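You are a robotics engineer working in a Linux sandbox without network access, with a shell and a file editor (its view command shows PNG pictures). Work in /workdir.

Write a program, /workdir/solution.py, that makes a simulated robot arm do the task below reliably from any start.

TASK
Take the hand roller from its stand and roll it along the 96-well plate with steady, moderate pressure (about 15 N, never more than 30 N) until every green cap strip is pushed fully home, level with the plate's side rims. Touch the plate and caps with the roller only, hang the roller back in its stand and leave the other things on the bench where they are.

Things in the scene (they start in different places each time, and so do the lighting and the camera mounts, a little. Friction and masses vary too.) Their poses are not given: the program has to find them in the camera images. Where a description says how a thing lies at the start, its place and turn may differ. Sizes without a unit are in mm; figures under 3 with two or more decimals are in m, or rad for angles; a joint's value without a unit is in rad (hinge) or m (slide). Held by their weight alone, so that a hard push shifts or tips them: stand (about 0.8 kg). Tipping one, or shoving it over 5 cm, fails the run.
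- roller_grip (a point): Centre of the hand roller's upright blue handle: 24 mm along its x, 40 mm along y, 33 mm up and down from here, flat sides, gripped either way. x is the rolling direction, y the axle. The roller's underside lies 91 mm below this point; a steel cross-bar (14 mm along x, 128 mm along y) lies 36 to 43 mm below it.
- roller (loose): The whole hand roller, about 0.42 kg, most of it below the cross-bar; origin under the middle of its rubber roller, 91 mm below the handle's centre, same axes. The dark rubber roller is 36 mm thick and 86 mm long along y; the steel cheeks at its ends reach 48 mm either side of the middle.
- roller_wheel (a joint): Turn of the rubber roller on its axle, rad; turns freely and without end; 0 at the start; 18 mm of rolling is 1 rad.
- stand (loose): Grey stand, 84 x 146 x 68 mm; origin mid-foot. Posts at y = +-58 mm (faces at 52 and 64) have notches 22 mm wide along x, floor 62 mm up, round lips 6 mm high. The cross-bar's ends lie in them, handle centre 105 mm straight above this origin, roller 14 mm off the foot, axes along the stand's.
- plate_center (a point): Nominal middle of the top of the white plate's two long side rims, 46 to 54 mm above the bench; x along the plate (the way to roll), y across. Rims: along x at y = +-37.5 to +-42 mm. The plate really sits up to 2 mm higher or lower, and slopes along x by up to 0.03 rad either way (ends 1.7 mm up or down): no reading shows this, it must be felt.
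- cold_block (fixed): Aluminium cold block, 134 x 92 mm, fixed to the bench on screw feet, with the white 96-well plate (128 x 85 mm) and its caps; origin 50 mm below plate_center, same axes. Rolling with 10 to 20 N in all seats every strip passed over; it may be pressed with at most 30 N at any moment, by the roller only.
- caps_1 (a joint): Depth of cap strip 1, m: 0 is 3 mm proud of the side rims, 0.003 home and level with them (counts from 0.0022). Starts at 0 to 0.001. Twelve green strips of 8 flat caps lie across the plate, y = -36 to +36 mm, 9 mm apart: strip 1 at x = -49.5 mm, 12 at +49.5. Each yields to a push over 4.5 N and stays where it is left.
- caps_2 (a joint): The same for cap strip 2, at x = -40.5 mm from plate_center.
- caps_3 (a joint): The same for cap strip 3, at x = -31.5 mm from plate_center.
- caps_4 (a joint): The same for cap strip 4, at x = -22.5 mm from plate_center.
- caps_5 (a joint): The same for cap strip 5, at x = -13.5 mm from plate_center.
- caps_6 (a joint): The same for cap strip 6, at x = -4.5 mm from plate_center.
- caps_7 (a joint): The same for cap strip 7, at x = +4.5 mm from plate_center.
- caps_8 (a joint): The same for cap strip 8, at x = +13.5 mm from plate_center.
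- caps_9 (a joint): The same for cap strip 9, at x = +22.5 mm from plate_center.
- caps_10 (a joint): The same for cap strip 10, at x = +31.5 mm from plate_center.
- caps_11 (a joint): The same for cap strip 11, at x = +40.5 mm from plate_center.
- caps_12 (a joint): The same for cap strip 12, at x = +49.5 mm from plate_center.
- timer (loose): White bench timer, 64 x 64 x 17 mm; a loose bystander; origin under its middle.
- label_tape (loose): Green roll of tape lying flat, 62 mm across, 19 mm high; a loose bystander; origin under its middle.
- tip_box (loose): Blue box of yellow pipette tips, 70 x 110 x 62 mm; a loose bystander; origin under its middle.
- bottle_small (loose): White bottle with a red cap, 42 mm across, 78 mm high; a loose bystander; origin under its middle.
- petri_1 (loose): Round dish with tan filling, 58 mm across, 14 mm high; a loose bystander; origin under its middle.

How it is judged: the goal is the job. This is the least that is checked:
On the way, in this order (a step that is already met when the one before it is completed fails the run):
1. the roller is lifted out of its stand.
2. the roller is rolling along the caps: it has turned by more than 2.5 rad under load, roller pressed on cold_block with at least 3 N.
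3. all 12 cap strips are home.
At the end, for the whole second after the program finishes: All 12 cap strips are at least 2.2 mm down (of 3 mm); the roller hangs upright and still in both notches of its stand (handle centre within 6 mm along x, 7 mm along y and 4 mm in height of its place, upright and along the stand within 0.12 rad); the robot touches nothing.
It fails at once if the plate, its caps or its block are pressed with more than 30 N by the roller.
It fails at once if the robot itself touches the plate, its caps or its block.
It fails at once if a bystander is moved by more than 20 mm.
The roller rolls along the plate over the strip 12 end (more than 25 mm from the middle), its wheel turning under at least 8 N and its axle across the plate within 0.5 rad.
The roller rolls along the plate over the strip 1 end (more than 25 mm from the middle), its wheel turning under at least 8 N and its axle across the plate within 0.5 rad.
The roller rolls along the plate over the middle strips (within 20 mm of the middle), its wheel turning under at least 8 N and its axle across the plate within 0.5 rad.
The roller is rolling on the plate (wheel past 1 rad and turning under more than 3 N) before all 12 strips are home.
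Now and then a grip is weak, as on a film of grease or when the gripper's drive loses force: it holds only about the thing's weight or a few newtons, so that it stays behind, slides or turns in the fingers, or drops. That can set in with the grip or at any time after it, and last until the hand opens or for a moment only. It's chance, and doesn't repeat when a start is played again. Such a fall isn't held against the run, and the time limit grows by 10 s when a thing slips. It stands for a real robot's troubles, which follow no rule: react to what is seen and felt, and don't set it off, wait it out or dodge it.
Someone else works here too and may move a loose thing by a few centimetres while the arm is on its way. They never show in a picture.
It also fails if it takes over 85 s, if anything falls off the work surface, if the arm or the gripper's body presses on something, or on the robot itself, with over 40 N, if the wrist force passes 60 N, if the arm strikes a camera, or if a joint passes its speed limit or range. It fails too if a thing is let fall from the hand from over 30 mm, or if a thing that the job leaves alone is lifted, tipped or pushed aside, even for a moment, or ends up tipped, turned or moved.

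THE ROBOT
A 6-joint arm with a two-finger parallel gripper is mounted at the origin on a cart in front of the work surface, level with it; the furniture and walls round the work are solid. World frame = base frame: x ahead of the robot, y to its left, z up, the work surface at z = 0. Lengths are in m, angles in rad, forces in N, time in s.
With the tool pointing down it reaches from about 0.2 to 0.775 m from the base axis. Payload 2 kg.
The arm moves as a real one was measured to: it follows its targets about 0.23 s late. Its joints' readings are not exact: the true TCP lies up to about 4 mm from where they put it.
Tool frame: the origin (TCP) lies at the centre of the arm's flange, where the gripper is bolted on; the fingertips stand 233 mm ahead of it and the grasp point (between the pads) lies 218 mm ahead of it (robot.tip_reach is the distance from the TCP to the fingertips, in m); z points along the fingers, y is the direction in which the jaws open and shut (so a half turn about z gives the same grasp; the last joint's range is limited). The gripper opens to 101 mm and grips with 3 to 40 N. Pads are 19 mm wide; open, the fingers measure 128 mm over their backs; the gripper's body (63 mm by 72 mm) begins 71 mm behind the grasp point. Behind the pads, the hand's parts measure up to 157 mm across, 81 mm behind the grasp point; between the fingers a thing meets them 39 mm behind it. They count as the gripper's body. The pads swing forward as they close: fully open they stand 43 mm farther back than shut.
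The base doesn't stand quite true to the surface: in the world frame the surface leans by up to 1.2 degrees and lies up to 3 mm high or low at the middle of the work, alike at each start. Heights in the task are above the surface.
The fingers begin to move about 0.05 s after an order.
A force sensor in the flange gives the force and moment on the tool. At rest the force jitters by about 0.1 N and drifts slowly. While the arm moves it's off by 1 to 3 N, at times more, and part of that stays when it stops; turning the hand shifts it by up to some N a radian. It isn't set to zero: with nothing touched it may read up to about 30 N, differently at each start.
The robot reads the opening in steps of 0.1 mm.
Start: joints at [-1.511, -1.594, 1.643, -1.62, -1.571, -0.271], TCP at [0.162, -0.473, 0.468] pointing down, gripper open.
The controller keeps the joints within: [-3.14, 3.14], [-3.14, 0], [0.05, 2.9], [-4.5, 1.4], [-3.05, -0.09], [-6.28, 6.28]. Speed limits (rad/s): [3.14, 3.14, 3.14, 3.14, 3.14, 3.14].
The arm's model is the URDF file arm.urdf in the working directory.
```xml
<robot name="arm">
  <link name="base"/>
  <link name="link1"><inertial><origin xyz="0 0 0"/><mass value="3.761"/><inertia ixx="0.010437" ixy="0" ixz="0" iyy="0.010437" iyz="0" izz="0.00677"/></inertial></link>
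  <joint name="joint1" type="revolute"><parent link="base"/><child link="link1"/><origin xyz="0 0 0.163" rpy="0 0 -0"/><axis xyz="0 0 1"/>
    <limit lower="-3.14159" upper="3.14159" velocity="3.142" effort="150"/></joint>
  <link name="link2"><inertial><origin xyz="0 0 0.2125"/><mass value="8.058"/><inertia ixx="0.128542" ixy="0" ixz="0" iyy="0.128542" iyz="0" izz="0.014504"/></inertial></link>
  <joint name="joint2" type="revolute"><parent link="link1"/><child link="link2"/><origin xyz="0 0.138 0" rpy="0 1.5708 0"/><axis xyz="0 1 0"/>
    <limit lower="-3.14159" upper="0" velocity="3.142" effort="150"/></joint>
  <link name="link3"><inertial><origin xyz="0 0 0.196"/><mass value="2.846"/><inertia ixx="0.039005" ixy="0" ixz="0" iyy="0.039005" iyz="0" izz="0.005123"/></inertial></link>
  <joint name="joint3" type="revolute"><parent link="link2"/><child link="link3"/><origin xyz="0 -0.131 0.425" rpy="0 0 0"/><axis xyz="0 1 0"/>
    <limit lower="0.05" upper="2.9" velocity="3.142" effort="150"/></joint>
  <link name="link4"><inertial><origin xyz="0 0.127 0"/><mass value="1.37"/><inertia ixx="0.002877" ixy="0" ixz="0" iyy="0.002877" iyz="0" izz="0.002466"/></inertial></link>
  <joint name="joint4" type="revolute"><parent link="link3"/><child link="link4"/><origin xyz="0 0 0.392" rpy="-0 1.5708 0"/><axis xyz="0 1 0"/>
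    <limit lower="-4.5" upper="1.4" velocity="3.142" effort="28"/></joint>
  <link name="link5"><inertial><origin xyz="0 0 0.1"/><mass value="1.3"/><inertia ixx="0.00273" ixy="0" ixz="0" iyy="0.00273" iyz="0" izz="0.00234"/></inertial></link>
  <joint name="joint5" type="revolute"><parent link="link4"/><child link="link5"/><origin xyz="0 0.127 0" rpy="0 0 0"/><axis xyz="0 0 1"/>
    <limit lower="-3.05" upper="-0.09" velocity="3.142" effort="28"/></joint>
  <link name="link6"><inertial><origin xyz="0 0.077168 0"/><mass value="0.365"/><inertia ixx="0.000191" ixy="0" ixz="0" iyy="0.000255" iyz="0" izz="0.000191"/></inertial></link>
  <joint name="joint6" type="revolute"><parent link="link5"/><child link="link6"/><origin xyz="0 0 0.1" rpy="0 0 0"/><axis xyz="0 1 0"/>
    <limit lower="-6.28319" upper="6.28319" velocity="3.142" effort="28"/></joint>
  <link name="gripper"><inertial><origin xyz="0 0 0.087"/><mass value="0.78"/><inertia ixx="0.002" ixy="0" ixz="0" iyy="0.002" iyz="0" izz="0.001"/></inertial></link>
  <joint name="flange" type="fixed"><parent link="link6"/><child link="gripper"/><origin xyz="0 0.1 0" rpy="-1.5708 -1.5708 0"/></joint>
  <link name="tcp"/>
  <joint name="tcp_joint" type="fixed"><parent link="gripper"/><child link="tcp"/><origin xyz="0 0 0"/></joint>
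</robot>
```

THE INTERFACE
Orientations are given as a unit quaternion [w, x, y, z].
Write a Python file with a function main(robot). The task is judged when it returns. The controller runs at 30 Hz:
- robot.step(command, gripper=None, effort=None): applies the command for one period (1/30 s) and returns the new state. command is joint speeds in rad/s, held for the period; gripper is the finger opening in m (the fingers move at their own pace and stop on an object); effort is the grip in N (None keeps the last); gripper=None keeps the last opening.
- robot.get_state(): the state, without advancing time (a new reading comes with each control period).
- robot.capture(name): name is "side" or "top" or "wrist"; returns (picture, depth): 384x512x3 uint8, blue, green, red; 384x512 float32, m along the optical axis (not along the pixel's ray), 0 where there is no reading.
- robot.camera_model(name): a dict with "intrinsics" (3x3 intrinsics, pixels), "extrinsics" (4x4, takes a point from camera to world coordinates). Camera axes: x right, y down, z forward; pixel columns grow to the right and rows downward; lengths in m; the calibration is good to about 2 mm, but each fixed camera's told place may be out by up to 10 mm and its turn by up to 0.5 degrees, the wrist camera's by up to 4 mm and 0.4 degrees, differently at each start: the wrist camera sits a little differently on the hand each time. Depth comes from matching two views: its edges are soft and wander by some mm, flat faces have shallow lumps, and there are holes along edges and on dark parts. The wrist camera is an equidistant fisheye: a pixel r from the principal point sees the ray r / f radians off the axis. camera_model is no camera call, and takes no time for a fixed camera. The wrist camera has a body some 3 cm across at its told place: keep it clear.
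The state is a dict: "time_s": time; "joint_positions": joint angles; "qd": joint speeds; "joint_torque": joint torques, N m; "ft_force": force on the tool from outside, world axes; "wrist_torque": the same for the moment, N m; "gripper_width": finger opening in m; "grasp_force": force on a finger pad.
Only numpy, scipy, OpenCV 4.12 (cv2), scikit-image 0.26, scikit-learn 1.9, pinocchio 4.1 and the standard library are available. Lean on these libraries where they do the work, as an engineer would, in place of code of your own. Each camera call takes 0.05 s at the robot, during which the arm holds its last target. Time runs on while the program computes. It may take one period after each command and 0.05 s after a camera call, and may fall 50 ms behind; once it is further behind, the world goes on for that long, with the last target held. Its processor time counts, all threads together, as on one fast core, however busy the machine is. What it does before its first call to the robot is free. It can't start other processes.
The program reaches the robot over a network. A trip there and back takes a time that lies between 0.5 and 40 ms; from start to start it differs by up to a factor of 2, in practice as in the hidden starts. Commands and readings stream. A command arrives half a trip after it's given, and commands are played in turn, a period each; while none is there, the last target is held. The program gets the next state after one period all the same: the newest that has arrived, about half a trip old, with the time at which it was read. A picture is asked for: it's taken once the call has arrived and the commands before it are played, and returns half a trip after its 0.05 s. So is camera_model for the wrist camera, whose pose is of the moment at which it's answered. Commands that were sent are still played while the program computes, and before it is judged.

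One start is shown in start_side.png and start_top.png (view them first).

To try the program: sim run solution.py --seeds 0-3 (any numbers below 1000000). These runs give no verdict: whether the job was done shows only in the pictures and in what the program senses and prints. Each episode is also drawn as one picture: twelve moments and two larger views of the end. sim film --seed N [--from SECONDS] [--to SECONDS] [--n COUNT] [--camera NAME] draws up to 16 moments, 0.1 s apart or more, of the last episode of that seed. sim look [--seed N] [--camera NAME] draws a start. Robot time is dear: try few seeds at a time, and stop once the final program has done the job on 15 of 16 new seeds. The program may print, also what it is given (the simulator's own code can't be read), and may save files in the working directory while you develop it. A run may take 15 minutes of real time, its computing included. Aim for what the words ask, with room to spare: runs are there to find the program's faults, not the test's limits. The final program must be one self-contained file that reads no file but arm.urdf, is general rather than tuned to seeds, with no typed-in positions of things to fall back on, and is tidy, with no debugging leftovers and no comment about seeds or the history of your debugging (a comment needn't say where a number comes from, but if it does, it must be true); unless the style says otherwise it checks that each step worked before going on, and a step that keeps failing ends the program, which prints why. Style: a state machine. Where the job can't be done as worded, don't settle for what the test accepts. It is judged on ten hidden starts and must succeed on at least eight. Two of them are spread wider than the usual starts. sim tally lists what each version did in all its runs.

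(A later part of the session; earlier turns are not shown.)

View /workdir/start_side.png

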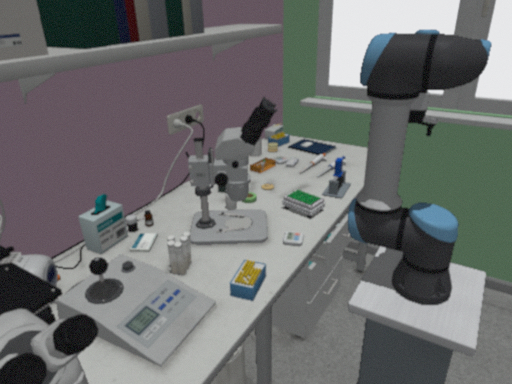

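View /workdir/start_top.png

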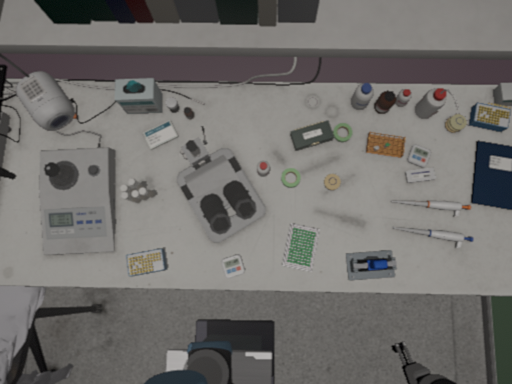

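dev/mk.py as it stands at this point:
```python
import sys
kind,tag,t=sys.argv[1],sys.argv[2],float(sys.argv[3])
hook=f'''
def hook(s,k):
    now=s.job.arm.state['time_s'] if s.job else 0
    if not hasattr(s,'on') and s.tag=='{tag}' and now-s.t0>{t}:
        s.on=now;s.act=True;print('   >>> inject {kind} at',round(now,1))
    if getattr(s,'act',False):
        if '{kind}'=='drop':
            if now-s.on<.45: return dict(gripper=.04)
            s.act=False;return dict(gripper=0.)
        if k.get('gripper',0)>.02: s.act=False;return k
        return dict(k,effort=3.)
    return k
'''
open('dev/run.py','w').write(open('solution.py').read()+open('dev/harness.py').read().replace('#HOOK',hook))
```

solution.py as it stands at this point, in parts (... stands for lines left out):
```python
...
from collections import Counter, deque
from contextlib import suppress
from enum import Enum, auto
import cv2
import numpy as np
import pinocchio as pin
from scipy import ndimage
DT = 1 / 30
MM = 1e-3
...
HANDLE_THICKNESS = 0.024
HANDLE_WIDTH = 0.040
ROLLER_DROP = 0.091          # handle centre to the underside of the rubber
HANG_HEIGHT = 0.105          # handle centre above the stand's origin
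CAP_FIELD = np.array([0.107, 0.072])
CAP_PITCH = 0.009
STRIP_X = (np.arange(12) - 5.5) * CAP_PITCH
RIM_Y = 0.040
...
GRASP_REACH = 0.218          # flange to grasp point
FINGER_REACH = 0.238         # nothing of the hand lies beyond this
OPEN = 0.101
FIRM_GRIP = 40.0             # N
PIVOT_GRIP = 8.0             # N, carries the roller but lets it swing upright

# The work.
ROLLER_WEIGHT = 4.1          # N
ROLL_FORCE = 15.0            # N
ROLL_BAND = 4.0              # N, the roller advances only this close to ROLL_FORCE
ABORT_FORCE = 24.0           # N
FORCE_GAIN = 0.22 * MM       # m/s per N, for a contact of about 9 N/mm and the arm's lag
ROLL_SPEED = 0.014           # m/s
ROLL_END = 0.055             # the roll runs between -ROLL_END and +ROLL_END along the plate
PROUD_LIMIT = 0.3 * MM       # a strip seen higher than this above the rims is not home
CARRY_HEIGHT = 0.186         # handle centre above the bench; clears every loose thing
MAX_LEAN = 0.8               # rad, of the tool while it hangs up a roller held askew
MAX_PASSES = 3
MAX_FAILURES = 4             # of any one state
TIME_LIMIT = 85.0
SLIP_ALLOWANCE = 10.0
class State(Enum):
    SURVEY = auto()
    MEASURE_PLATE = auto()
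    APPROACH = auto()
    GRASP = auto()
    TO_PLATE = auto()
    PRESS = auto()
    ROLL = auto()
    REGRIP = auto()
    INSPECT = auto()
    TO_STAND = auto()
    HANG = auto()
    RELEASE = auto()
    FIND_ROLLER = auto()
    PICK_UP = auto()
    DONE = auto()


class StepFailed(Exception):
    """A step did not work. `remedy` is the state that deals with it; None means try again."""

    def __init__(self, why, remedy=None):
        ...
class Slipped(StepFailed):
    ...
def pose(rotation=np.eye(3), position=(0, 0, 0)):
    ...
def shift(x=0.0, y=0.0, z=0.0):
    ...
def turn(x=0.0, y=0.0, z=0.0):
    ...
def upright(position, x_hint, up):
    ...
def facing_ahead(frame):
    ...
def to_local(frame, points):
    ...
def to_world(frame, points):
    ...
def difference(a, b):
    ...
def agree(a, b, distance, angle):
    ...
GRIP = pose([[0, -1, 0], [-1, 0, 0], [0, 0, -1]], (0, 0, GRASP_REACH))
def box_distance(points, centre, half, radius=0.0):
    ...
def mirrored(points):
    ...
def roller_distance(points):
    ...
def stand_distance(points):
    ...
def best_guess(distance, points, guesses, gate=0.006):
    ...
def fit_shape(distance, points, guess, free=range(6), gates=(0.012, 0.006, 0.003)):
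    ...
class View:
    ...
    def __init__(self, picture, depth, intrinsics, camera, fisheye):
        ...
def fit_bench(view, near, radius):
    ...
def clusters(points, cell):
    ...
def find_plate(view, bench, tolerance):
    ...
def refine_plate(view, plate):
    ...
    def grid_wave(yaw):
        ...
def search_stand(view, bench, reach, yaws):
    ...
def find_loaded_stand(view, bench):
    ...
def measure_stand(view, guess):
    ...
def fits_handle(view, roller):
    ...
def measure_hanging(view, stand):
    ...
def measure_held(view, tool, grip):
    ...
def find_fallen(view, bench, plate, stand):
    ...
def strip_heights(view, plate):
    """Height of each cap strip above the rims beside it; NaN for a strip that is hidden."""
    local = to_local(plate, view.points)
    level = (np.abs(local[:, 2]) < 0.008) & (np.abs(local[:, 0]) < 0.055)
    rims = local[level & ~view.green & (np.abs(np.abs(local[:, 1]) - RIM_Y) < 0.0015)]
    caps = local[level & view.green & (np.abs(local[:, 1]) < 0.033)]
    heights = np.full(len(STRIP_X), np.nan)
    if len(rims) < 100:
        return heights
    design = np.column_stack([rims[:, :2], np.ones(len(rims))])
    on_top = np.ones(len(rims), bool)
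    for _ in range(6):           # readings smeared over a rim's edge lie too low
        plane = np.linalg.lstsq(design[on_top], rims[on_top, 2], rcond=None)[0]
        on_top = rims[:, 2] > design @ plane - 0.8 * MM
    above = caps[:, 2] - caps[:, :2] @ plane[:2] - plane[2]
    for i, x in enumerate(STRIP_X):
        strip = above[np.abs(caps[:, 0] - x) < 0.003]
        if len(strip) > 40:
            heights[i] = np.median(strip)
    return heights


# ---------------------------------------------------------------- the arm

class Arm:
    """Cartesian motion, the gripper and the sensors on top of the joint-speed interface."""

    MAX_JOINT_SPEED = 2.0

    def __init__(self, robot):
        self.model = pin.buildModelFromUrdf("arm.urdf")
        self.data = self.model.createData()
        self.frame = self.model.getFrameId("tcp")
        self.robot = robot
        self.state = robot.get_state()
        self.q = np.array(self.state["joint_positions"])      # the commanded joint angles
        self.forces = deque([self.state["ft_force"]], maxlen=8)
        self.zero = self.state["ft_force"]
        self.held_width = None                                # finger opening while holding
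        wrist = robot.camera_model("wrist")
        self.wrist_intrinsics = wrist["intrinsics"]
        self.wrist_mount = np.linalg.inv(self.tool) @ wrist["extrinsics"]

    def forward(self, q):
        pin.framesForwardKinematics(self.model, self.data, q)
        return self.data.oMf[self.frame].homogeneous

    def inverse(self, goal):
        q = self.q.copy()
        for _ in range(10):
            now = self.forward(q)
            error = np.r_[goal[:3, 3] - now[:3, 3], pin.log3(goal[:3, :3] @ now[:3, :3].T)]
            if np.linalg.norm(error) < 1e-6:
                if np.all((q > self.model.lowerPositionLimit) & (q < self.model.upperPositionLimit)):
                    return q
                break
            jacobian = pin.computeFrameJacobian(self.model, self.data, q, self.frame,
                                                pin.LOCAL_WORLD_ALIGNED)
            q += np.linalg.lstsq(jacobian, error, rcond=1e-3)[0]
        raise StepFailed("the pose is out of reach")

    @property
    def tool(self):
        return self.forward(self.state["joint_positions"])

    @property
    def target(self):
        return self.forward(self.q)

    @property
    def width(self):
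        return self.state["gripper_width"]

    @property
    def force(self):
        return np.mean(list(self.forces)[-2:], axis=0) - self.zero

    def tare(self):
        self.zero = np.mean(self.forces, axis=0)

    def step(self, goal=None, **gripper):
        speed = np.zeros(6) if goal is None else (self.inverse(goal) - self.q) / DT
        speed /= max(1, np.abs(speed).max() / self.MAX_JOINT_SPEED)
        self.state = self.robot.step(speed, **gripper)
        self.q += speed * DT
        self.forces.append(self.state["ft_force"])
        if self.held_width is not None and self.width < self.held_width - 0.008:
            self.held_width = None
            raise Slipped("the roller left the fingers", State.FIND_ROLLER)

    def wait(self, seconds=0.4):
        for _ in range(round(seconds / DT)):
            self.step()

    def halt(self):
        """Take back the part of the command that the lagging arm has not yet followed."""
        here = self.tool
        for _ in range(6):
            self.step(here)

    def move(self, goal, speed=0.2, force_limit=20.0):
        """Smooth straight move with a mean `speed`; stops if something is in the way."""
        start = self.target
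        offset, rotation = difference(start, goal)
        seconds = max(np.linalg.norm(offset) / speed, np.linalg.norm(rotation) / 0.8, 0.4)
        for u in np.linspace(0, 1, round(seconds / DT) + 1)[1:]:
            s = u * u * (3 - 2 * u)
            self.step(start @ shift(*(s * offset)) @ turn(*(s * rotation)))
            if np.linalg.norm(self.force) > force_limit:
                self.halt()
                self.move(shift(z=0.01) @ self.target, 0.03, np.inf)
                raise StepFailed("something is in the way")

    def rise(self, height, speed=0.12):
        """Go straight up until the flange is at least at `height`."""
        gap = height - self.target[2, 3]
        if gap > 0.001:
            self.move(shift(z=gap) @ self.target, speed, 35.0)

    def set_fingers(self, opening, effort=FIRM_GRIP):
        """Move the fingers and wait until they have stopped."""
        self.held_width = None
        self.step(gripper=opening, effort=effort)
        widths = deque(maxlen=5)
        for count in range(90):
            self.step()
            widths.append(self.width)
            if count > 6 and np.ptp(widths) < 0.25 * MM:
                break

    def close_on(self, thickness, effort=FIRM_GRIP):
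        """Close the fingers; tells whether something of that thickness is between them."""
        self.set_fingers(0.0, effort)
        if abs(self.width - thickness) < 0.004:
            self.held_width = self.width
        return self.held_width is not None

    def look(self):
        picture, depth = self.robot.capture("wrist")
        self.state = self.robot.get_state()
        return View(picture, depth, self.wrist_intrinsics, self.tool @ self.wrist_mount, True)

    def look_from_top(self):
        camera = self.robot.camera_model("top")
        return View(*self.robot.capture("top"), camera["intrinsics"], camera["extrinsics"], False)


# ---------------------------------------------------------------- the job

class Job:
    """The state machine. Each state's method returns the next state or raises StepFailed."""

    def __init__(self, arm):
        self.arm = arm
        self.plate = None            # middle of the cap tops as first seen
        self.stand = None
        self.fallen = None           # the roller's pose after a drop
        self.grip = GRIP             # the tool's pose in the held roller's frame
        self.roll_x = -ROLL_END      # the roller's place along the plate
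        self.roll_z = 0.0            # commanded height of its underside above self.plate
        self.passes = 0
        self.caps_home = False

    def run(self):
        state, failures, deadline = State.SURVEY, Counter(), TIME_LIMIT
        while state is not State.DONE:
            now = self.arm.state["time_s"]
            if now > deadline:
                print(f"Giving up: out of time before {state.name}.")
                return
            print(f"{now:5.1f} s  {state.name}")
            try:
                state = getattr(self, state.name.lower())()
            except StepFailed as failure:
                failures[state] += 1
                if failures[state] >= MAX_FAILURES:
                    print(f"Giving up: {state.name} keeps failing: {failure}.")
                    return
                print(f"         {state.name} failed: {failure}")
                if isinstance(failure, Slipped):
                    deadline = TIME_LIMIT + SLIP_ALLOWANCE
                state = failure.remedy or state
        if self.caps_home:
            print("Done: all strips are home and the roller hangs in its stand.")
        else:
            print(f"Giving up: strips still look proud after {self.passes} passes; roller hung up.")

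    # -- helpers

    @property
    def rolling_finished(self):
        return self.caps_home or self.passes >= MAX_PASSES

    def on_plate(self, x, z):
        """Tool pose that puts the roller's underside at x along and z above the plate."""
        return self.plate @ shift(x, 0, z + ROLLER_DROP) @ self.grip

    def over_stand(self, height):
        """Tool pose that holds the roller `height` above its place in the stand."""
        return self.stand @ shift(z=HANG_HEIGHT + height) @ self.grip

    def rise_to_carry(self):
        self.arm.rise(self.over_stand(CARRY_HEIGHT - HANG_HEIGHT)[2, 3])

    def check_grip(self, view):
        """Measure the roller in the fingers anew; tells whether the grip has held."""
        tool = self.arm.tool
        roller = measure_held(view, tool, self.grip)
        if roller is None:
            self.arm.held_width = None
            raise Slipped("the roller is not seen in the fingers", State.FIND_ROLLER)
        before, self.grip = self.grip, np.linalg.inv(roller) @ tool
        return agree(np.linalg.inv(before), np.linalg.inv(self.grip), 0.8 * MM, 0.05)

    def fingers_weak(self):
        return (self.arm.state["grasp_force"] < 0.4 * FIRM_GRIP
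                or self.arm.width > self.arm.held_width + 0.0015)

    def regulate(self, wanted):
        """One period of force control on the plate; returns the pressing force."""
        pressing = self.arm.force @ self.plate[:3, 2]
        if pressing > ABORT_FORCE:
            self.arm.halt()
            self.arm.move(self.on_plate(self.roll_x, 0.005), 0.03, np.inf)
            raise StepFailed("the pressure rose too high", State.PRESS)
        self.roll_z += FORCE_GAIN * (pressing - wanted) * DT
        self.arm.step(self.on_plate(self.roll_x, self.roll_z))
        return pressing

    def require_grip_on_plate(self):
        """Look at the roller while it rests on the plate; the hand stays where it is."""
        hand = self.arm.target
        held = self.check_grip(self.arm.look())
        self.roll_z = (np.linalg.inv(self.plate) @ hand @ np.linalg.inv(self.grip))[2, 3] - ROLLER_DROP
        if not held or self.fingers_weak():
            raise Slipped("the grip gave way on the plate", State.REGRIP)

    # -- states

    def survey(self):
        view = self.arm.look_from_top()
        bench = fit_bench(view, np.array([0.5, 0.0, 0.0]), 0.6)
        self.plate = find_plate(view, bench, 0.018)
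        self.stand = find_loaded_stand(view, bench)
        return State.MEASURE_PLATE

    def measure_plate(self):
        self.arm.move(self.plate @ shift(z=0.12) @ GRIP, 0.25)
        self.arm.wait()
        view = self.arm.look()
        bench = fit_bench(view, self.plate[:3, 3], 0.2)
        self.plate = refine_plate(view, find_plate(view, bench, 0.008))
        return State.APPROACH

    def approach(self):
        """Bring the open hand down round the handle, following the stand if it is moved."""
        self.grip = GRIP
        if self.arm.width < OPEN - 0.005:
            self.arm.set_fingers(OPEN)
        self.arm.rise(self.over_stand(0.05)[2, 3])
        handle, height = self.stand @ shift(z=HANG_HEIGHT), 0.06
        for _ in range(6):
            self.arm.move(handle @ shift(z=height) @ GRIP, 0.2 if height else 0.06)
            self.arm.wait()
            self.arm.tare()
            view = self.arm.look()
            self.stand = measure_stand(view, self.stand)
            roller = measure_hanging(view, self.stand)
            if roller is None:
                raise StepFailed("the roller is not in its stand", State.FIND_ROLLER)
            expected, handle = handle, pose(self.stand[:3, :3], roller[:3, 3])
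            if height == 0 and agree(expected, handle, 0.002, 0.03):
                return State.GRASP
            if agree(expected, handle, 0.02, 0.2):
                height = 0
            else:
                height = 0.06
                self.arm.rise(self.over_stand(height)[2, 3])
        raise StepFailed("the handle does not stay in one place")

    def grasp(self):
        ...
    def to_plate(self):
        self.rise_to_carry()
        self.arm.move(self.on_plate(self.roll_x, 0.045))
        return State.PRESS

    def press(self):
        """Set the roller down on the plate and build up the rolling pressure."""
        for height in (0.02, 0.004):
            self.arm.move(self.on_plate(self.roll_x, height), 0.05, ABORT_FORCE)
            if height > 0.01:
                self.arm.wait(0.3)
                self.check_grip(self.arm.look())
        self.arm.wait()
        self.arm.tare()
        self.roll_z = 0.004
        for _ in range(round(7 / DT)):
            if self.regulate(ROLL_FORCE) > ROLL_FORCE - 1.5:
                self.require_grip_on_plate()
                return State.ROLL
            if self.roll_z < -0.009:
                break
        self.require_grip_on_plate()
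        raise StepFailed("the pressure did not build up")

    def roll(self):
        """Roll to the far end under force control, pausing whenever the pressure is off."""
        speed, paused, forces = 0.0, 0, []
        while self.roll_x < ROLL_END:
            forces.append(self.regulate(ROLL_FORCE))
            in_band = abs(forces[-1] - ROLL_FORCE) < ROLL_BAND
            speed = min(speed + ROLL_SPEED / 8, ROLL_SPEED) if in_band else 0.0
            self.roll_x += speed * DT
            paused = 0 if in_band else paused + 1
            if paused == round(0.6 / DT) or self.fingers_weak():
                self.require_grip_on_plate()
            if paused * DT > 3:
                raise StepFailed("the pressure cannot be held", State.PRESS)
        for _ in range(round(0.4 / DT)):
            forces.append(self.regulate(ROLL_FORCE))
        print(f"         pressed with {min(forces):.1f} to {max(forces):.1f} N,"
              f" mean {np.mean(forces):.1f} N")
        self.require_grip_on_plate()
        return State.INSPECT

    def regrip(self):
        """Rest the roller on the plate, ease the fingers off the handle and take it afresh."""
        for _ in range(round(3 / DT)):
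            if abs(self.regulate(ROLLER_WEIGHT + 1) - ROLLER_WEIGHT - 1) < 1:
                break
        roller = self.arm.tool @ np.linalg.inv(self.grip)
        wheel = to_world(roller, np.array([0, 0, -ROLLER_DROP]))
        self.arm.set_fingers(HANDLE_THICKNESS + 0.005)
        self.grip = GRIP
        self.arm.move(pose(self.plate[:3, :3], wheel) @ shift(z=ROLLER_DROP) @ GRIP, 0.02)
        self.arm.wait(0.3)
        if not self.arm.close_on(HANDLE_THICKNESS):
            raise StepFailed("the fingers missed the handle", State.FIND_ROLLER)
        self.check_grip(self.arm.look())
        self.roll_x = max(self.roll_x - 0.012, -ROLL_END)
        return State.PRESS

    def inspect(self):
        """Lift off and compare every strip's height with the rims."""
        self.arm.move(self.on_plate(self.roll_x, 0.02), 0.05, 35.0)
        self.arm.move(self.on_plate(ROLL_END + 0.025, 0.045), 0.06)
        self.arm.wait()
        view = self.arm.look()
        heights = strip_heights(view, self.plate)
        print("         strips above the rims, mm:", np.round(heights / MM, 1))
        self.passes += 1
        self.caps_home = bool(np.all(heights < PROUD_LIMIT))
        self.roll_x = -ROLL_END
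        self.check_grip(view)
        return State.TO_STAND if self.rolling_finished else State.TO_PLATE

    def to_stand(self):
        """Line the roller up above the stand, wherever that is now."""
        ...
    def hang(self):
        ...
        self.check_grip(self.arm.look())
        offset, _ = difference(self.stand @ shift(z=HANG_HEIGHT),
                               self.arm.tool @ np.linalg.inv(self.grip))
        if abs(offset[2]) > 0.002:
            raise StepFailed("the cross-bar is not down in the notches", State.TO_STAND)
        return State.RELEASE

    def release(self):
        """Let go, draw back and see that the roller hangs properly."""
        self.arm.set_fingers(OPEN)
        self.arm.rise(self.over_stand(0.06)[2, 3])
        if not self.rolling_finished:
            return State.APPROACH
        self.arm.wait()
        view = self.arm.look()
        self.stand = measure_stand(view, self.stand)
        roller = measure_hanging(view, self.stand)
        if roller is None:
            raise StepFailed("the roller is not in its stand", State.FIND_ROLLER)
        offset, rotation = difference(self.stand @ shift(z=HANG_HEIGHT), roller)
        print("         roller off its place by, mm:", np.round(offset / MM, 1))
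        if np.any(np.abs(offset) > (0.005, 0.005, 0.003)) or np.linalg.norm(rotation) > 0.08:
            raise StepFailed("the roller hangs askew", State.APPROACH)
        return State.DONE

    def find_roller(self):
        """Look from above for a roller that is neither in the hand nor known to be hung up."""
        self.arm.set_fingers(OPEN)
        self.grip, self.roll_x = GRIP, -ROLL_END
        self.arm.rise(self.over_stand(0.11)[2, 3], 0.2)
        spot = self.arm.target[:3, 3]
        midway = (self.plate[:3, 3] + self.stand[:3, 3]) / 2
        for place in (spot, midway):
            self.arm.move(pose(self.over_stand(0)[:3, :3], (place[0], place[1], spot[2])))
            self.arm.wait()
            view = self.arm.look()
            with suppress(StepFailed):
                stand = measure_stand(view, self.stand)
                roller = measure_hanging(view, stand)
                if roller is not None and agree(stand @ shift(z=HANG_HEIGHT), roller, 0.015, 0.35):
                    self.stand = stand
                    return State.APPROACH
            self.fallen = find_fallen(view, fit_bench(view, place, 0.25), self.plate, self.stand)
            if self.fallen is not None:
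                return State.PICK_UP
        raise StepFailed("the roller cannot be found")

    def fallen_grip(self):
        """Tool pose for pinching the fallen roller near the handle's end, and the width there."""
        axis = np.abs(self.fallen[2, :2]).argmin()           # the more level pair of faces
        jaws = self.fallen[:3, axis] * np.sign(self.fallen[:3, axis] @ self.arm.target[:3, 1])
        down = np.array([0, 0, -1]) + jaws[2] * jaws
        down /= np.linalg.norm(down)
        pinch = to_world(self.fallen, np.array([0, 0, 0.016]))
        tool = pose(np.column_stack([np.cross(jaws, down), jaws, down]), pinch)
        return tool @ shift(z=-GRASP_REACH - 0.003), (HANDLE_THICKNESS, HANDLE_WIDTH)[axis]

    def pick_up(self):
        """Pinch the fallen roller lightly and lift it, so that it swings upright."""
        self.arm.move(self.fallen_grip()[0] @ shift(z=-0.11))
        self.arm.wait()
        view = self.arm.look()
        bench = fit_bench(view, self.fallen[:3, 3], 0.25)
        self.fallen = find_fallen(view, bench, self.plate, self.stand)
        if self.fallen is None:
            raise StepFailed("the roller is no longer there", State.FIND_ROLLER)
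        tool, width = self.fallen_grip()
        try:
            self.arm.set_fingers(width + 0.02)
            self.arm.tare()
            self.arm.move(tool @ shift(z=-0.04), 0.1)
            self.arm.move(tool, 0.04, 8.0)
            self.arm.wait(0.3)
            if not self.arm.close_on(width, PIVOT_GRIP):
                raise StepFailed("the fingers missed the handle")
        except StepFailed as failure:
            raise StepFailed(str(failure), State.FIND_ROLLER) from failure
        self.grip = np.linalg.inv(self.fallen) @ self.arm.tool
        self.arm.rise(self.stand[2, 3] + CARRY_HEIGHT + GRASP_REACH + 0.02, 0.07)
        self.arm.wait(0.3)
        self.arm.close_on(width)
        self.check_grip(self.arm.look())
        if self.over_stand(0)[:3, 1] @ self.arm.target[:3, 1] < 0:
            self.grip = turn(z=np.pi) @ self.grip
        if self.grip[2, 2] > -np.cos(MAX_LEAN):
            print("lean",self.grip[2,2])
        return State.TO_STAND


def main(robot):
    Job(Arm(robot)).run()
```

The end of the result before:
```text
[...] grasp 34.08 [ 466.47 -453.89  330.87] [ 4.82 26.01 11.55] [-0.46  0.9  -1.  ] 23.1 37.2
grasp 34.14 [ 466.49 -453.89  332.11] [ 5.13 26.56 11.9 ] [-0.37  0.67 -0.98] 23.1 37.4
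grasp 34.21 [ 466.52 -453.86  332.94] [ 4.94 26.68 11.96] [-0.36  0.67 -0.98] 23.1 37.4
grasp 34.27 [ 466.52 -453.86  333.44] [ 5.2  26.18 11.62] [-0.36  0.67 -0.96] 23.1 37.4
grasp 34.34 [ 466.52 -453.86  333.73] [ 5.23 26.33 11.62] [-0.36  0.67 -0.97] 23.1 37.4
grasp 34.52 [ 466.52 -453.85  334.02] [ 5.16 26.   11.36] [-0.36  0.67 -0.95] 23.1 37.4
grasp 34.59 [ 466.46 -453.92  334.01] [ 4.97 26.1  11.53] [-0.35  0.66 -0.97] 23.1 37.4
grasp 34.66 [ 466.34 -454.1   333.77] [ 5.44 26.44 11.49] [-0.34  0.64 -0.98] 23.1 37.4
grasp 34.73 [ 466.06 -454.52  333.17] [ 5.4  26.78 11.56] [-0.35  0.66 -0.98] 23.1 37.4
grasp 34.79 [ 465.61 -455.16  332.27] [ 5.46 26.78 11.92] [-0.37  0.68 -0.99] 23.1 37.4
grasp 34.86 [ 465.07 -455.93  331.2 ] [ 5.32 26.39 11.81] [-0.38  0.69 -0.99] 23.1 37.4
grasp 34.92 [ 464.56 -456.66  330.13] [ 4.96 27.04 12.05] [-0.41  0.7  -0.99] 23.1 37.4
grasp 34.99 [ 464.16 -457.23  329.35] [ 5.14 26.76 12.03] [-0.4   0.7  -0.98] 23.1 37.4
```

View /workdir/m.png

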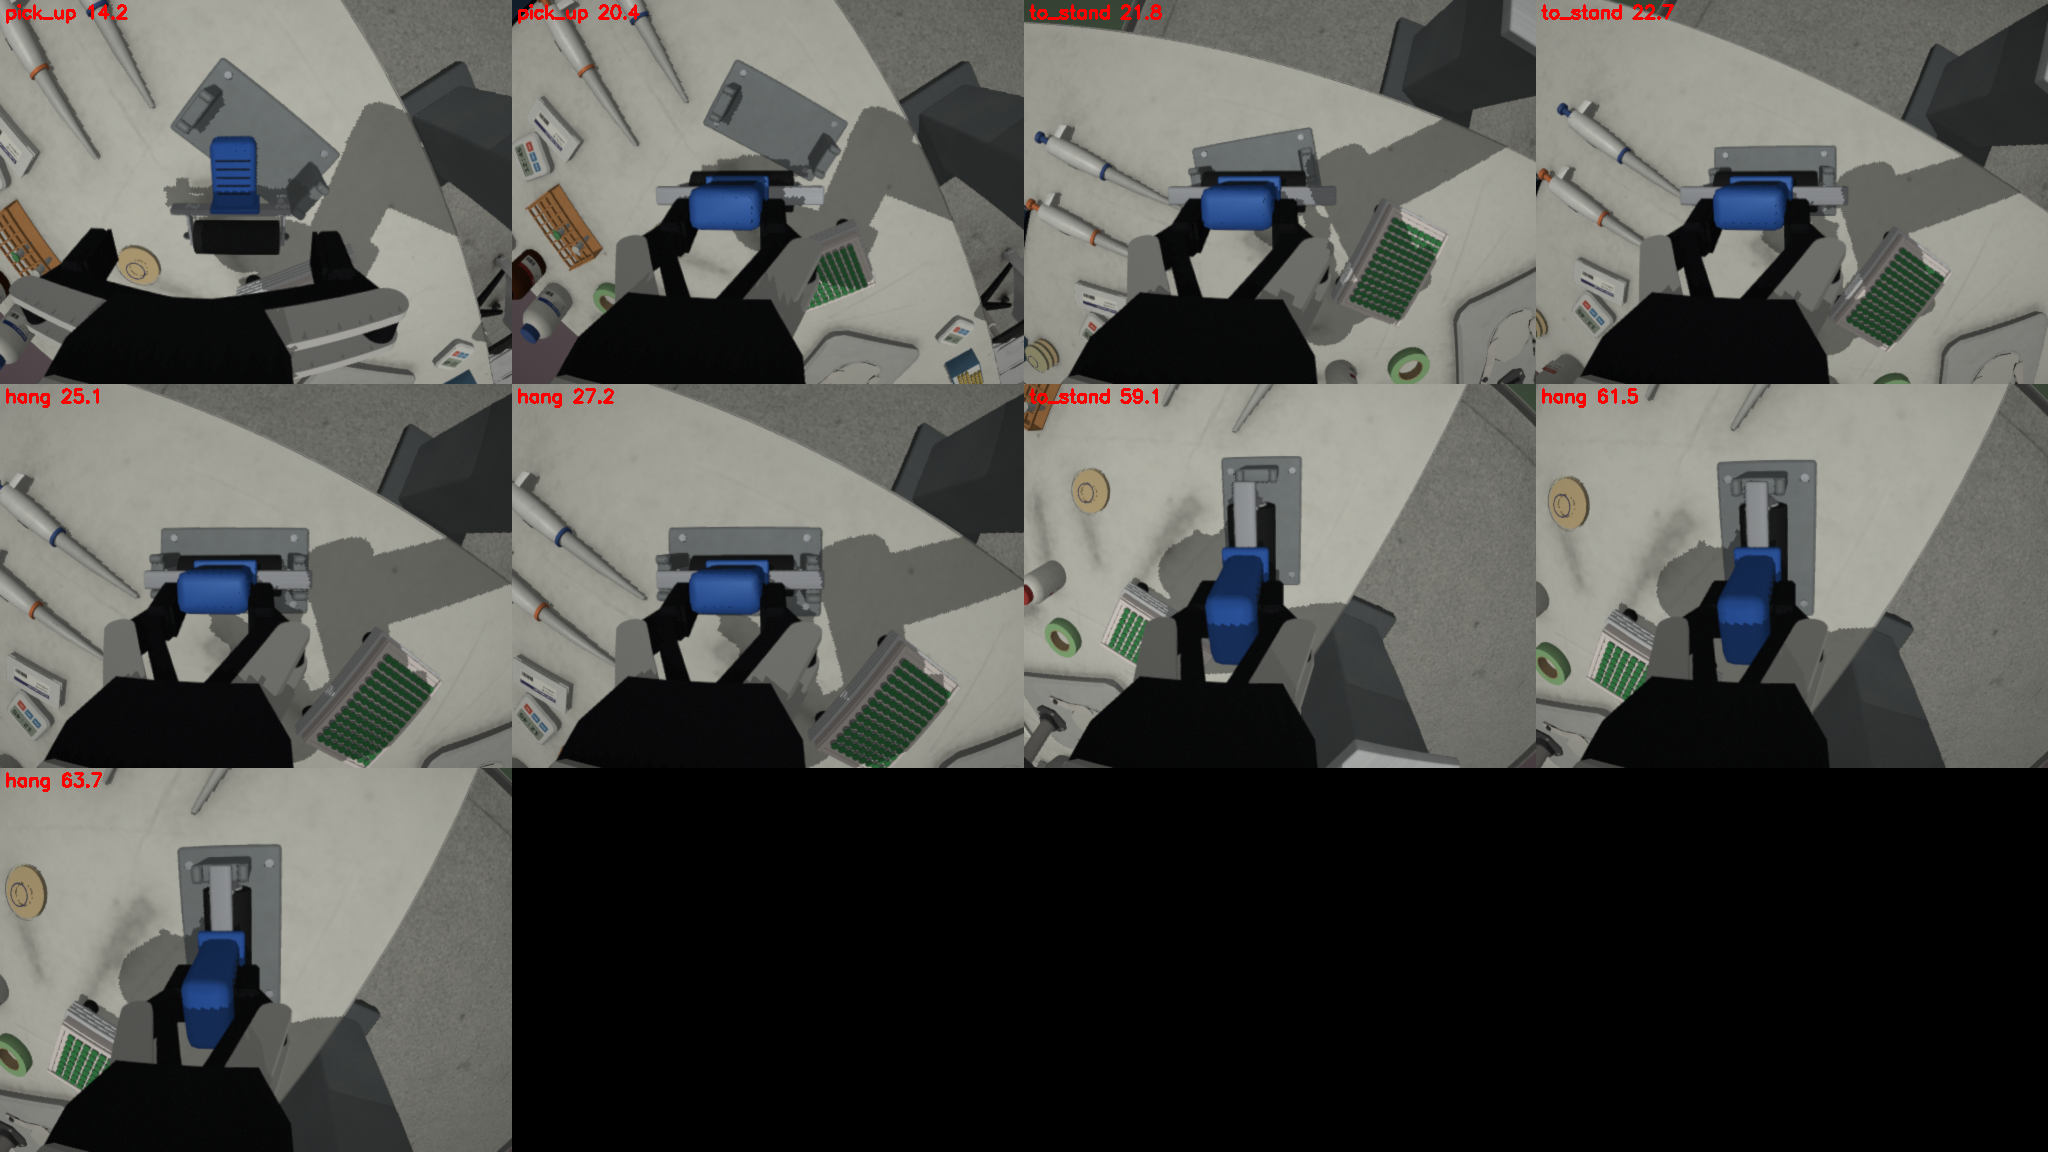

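```bash
cd /workdir; python - <<'E'
s=open('solution.py').read()
def rep(a,b):
    global s
    assert s.count(a)==1,a
    s=s.replace(a,b)
def between(a,b,new):
    global s
    i=s.index(a);j=s.index(b,i);s=s[:i]+new+s[j:]
rep("    FIND_ROLLER = auto()\n    PICK_UP = auto()\n","    VERIFY = auto()\n    FIND_ROLLER = auto()\n    PICK_UP = auto()\n    SWING_UPRIGHT = auto()\n")
rep("ROLL_SPEED = 0.014 ","SLOPE_TIME = 2.0             # s, in which the force loop learns the plate's slope\nROLL_SPEED = 0.014 ")
rep("PROUD_LIMIT =","REGRIP_END = 0.030           # the fingers let go no farther than this from the plate's middle\nPROUD_LIMIT =")
rep("        self.passes = 0\n","        self.pivot_effort = PIVOT_GRIP\n        self.regrips = 0             # on the plate, since the roller was last hung up\n        self.passes = 0\n")
rep('''            self.arm.held_width = None
            raise Slipped("the roller is not seen in the fingers", State.FIND_ROLLER)
''','''            self.arm.wait(0.2)       # a roller that is sliding out shows in the fingers' width
            raise StepFailed("the roller is not recognised in the fingers")
''')
rep("0.8 * MM, 0.05)","1.0 * MM, 0.05)")
between("    def require_grip_on_plate","    # -- states",'''    def require_grip_on_plate(self):
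        """Look at the roller while it rests on the plate; the hand stays where it is."""
        held = self.check_grip(self.arm.look())
        roller = self.arm.target @ np.linalg.inv(self.grip)
        self.roll_z = to_local(self.plate, roller[:3, 3])[2] - ROLLER_DROP
        centred = agree(np.linalg.inv(GRIP), np.linalg.inv(self.grip), 0.012, 0.15)
        if not (held and centred) or self.fingers_weak():
            raise Slipped("the grip has given way", State.REGRIP)

    def fallen_grip(self, view):
        """Tool pose for pinching the fallen roller's handle, and the handle's width there.

        The pinch is as near the handle's end as the things round it allow.
        """
        axis = np.abs(self.fallen[2, :2]).argmin()           # the more level pair of faces
        width = (HANDLE_THICKNESS, HANDLE_WIDTH)[axis]
        jaws = self.fallen[:3, axis]
        if jaws @ self.arm.target[:3, 1] < 0:
            jaws = -jaws
        down = np.array([0, 0, -1]) + jaws[2] * jaws
        down /= np.linalg.norm(down)
        rotation = np.column_stack([np.cross(jaws, down), jaws, down])
        local = to_local(self.fallen, view.points)
        near = (np.linalg.norm(local, axis=1) < 0.11) & (view.points[:, 2] < self.fallen[2, 3] + 0.07)
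        others = view.points[near][roller_distance(local[near]) > 0.004]
        options = []
        for shallower in (0.003, 0.007):
            for along in (0.016, 0.022, 0.008, 0.0):
                pinch = pose(rotation, to_world(self.fallen, np.array([0, 0, along])))
                pinch = pinch @ shift(z=-shallower)
                x, y, z = to_local(pinch, others).T
                flare = 0.2 * (0.013 - z)                    # the fingers thicken toward the palm
                hits = np.sum((z < 0.013) & (np.abs(x) < 0.012 + flare / 2)
                              & (np.abs(np.abs(y) - width / 2 - 0.015) < 0.012 + flare))
                options.append((max(hits, 10), len(options), pinch @ shift(z=-GRASP_REACH)))
        return min(options)[2], width

''')
rep('''        self.arm.move(self.on_plate(self.roll_x, 0.045))
        return State.PRESS''','''        self.arm.move(self.on_plate(self.roll_x, 0.045))
        self.arm.wait(0.3)
        self.check_grip(self.arm.look())
        return State.PRESS''')
between("        for height in (0.02, 0.004):","        self.arm.tare()\n        self.roll_z",'''        self.arm.move(self.on_plate(self.roll_x, 0.014), 0.04)
        self.arm.wait(0.3)
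        self.check_grip(self.arm.look())
        self.arm.move(self.on_plate(self.roll_x, 0.004), 0.02)
        self.arm.wait()
''')
rep("        speed, paused, forces = 0.0, 0, []","        speed, slope, paused, forces = 0.0, 0.0, 0, []")
rep("            self.roll_x += speed * DT\n",'''            slope += FORCE_GAIN * (forces[-1] - ROLL_FORCE) * speed / ROLL_SPEED ** 2 * DT / SLOPE_TIME
            self.roll_x += speed * DT
            self.roll_z += slope * speed * DT
''')
between("    def regrip(self):","    def inspect",'''    def regrip(self):
        """Rest the roller on the plate, ease the fingers off the handle and take it afresh."""
        self.regrips += 1
        if self.regrips > 2:
            raise StepFailed("taking it afresh on the plate does not help", State.TO_STAND)
        resume = max(self.roll_x - 0.012, -ROLL_END)
        rest = ROLLER_WEIGHT + 1
        for _ in range(round(4 / DT)):
            # The loose roller leans and its wheel runs out a little: keep it off the ends.
            inward = np.clip(self.roll_x, -REGRIP_END, REGRIP_END) - self.roll_x
            self.roll_x += np.clip(inward, -ROLL_SPEED * DT, ROLL_SPEED * DT)
            if abs(self.regulate(rest) - rest) < 1 and abs(inward) < 0.1 * MM:
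                break
        self.arm.wait(0.3)
        self.check_grip(self.arm.look())
        underside = (self.arm.tool @ np.linalg.inv(self.grip) @ shift(z=-ROLLER_DROP))[:3, 3]
        self.arm.set_fingers(HANDLE_THICKNESS + 0.005 * self.regrips)
        self.grip = GRIP
        self.arm.move(self.on_plate(self.roll_x, to_local(self.plate, underside)[2]), 0.02)
        self.arm.wait(0.3)
        if not self.arm.close_on(HANDLE_THICKNESS):
            raise StepFailed("the fingers missed the handle", State.FIND_ROLLER)
        self.check_grip(self.arm.look())
        self.arm.move(self.on_plate(self.roll_x, 0.01), 0.03)
        self.roll_x = resume
        return State.PRESS

''')
rep('''        self.passes += 1
        self.caps_home = bool(np.all(heights < PROUD_LIMIT))
        self.roll_x = -ROLL_END
        self.check_grip(view)
''','''        self.caps_home = bool(np.all(heights < PROUD_LIMIT))
        self.check_grip(view)
        self.passes += 1
        self.roll_x = -ROLL_END
''')
between("    def release(self):","        self.arm.wait()\n        view = self.arm.look()\n        self.stand = measure_stand(view, self.stand)\n        roller = measure_hanging",'''    def release(self):
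        self.arm.set_fingers(OPEN)
        self.regrips = 0
        self.arm.rise(self.over_stand(0.06)[2, 3])
        return State.VERIFY if self.rolling_finished else State.APPROACH

    def verify(self):
        """See that the roller hangs properly."""
        self.arm.move(self.over_stand(0.06))
''')
between("    def find_roller(self):","def main(robot)",'''    def find_roller(self):
        """Look from above for a roller that is neither in the hand nor known to be hung up."""
        self.arm.set_fingers(OPEN)
        self.grip, self.roll_x, self.regrips = GRIP, -ROLL_END, 0
        lookout = self.over_stand(0.11)
        self.arm.rise(lookout[2, 3], 0.2)
        for share in (0.4, 0.0, 1.0):                        # of the way from stand to plate
            place = shift(*share * (self.plate[:2, 3] - self.stand[:2, 3])) @ lookout
            self.arm.move(place)
            self.arm.wait()
            view = self.arm.look()
            with suppress(StepFailed):
                stand = measure_stand(view, self.stand)
                roller = measure_hanging(view, stand)
                if roller is not None and agree(stand @ shift(z=HANG_HEIGHT), roller, 0.015, 0.35):
                    self.stand = stand
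                    return State.VERIFY if self.rolling_finished else State.APPROACH
            bench = fit_bench(view, place[:3, 3], 0.25)
            self.fallen = find_fallen(view, bench, self.plate, self.stand)
            if self.fallen is not None:
                self.pinch, _ = self.fallen_grip(view)
                return State.PICK_UP
        raise StepFailed("the roller cannot be found")

    def pick_up(self):
        """Pinch the fallen roller's handle from above."""
        try:
            self.arm.move(shift(z=0.12) @ self.pinch)
            self.arm.wait()
            view = self.arm.look()
            bench = fit_bench(view, self.fallen[:3, 3], 0.25)
            self.fallen = find_fallen(view, bench, self.plate, self.stand)
            if self.fallen is None:
                raise StepFailed("the roller is no longer there")
            self.pinch, width = self.fallen_grip(view)
            self.arm.set_fingers(width + 0.016)
            self.arm.tare()
            self.arm.move(self.pinch @ shift(z=-0.06), 0.1)
            self.arm.move(self.pinch, 0.04, 8.0)
            self.arm.wait(0.3)
            if not self.arm.close_on(width, PIVOT_GRIP):
                raise StepFailed("the fingers missed the handle")
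        except StepFailed as failure:
            failure.remedy = State.FIND_ROLLER
            raise
        self.grip = np.linalg.inv(self.fallen) @ self.arm.tool
        self.pivot_effort = PIVOT_GRIP
        return State.SWING_UPRIGHT

    def swing_upright(self):
        """Lift the lightly pinched roller, so that its own weight turns it nearly upright."""
        self.arm.step(effort=self.pivot_effort)
        self.arm.rise(self.stand[2, 3] + CARRY_HEIGHT + GRASP_REACH + 0.02, 0.07)
        self.arm.wait(0.3)
        self.arm.step(effort=FIRM_GRIP)
        self.arm.wait(0.3)
        self.check_grip(self.arm.look())
        if -self.grip[2, 2] < np.cos(MAX_LEAN):
            self.pivot_effort *= 0.75
            raise StepFailed("the roller does not swing upright")
        if self.over_stand(0)[:3, 1] @ self.arm.target[:3, 1] < 0:
            self.grip = turn(z=np.pi) @ self.grip            # the nearer way round to hang it
        return State.TO_STAND


''')
rep("        self.grip = GRIP             # the","        self.pinch = None            # the tool's pose for picking it up\n        self.grip = GRIP             # the")
open('solution.py','w').write(s)
E
cat >> dev/harness.py <<'E'
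_ms=measure_stand
def measure_stand(v,g):
    r=_ms(v,g);o,a=difference(g,r)
    if np.linalg.norm(o[:2])>.012 or abs(a[2])>.1:print('           [stand moved',np.round(o*1e3,1),np.round(a,2),']')
    return r
E
F='grep -v -E "printed|drawn|SURVEY|MEASURE|^1 run"'
python dev/mk.py weak press 3.5; sim run dev/run.py --seeds 13 | eval $F; python dev/mk.py drop inspect 0.2; sim run dev/run.py --seeds 14| eval $F;  python dev/mk.py drop to_stand 0.5; sim run dev/run.py --seeds 15| eval $F; python dev/mk.py drop to_plate 0.6; sim run dev/run.py --seeds 16| eval $F
```

```text
seed 13: ran (45.7 s, 0.79 s of it while the program computed)
  peaks (forces smoothed over 0.04 s; joint_speed as a share of its limit): {'wrist_N': 12.4, 'joint_speed': 0.38}
    key 1696
      2.4 s  APPROACH
      5.2 s  GRASP
               [grip moved [-1.3  0.6 -0.5] [-0.005  0.    -0.   ] 35.4 ]
      7.0 s  TO_PLATE
      8.8 s  PRESS
       >>> inject weak at 12.3
               [grip moved [-0.7  0.8  3.3] [-0.004  0.    -0.   ] 3.9 ]
             PRESS failed: the grip has given way
     17.9 s  REGRIP
               [grip moved [-1.3  0.  -0.6] [-0.005  0.    -0.   ] 35.2 ]
     21.8 s  PRESS
     25.9 s  ROLL
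             pressed with 12.9 to 16.2 N, mean 14.5 N
     34.4 s  INSPECT
             strips above the rims, mm: [-0.1 -0.1 -0.2 -0.2 -0.2 -0.3 -0.2 -0.2 -0.4 -0.4 -0.5 -0.5]
     35.9 s  TO_STAND
     37.4 s  HANG
     42.0 s  RELEASE
     43.4 s  VERIFY
             roller off its place by, mm: [ 0.4  0.7 -0.1]
    Done: all strips are home and the roller hangs in its stand.
seed 14: ran (34.19 s, 1.35 s of it while the program computed)
  peaks (forces smoothed over 0.04 s; joint_speed as a share of its limit): {'wrist_N': 12.95, 'joint_speed': 0.27}
    key 7276
      2.3 s  APPROACH
      5.2 s  GRASP
      7.1 s  TO_PLATE
      9.0 s  PRESS
     13.9 s  ROLL
             pressed with 13.3 to 16.4 N, mean 14.7 N
     22.4 s  INSPECT
       >>> inject drop at 22.7
             strips above the rims, mm: [-0.7 -0.5 -0.6 -0.5 -0.6 -0.6 -0.7 -0.6 -0.7 -0.6 -0.5 -0.4]
               [grip moved [ -2.1   0.9 -25.8] [-0.004 -0.    -0.   ] 38.5 ]
     24.1 s  TO_STAND
     25.9 s  HANG
     30.4 s  RELEASE
     31.9 s  VERIFY
             roller off its place by, mm: [ 1.3  0.4 -0.2]
    Done: all strips are home and the roller hangs in its stand.
seed 15: ran (53.62 s, 2.05 s of it while the program computed)
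  peaks (forces smoothed over 0.04 s; joint_speed as a share of its limit): {'wrist_N': 13.95, 'joint_speed': 0.41}
    key 2702
      2.4 s  APPROACH
      5.0 s  GRASP
               [grip moved [ 3.1  0.2 -0.3] [-0.007 -0.     0.   ] 27.9 ]
               [grip moved [ 0.7 -0.1 -9.2] [ 0. -0.  0.] 16.2 ]
             GRASP failed: the roller slid in the fingers
      7.7 s  APPROACH
     11.4 s  GRASP
               [grip moved [ 2.8 -0.2 -0.4] [-0.008  0.     0.   ] 36.8 ]
     13.2 s  TO_PLATE
     15.1 s  PRESS
     20.4 s  ROLL
             pressed with 13.8 to 17.6 N, mean 15.1 N
     29.0 s  INSPECT
             strips above the rims, mm: [-0.7 -0.6 -0.3 -0.4 -0.4 -0.3 -0.4 -0.3 -0.4 -0.4 -0.3 -0.2]
     30.6 s  TO_STAND
       >>> inject drop at 31.1
             TO_STAND failed: the roller left the fingers
     31.8 s  FIND_ROLLER
     34.1 s  PICK_UP
     40.3 s  SWING_UPRIGHT
               [grip moved [22.   4.7 16.6] [ 0.    -1.099  0.   ] 47.6 ]
     43.4 s  TO_STAND
               [stand moved [-33.7  -4.7   0.7] [-0.01 -0.    0.04] ]
     45.4 s  HANG
     50.0 s  RELEASE
     51.3 s  VERIFY
             roller off its place by, mm: [ 1.2 -0.4 -0.1]
    Done: all strips are home and the roller hangs in its stand.
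seed 16: ran (42.83 s, 1.51 s of it while the program computed)
  peaks (forces smoothed over 0.04 s; joint_speed as a share of its limit): {'wrist_N': 14.43, 'joint_speed': 0.35}
    key 7786
      2.1 s  APPROACH
               [stand moved [11.4  8.3 -5.1] [ 0.   -0.    0.06] ]
      5.2 s  GRASP
      7.0 s  TO_PLATE
       >>> inject drop at 7.7
             TO_PLATE failed: the roller left the fingers
      8.4 s  FIND_ROLLER
     10.8 s  APPROACH
     13.3 s  GRASP
     15.2 s  TO_PLATE
     17.2 s  PRESS
     22.8 s  ROLL
             pressed with 13.8 to 17.6 N, mean 15.3 N
     31.3 s  INSPECT
             strips above the rims, mm: [-0.4 -0.3 -0.2 -0.2 -0.4 -0.4 -0.4 -0.5 -0.5 -0.5 -0.5 -0.5]
     32.9 s  TO_STAND
     34.5 s  HANG
     39.0 s  RELEASE
     40.5 s  VERIFY
             roller off its place by, mm: [ 1.1  0.5 -0.2]
    Done: all strips are home and the roller hangs in its stand.
```

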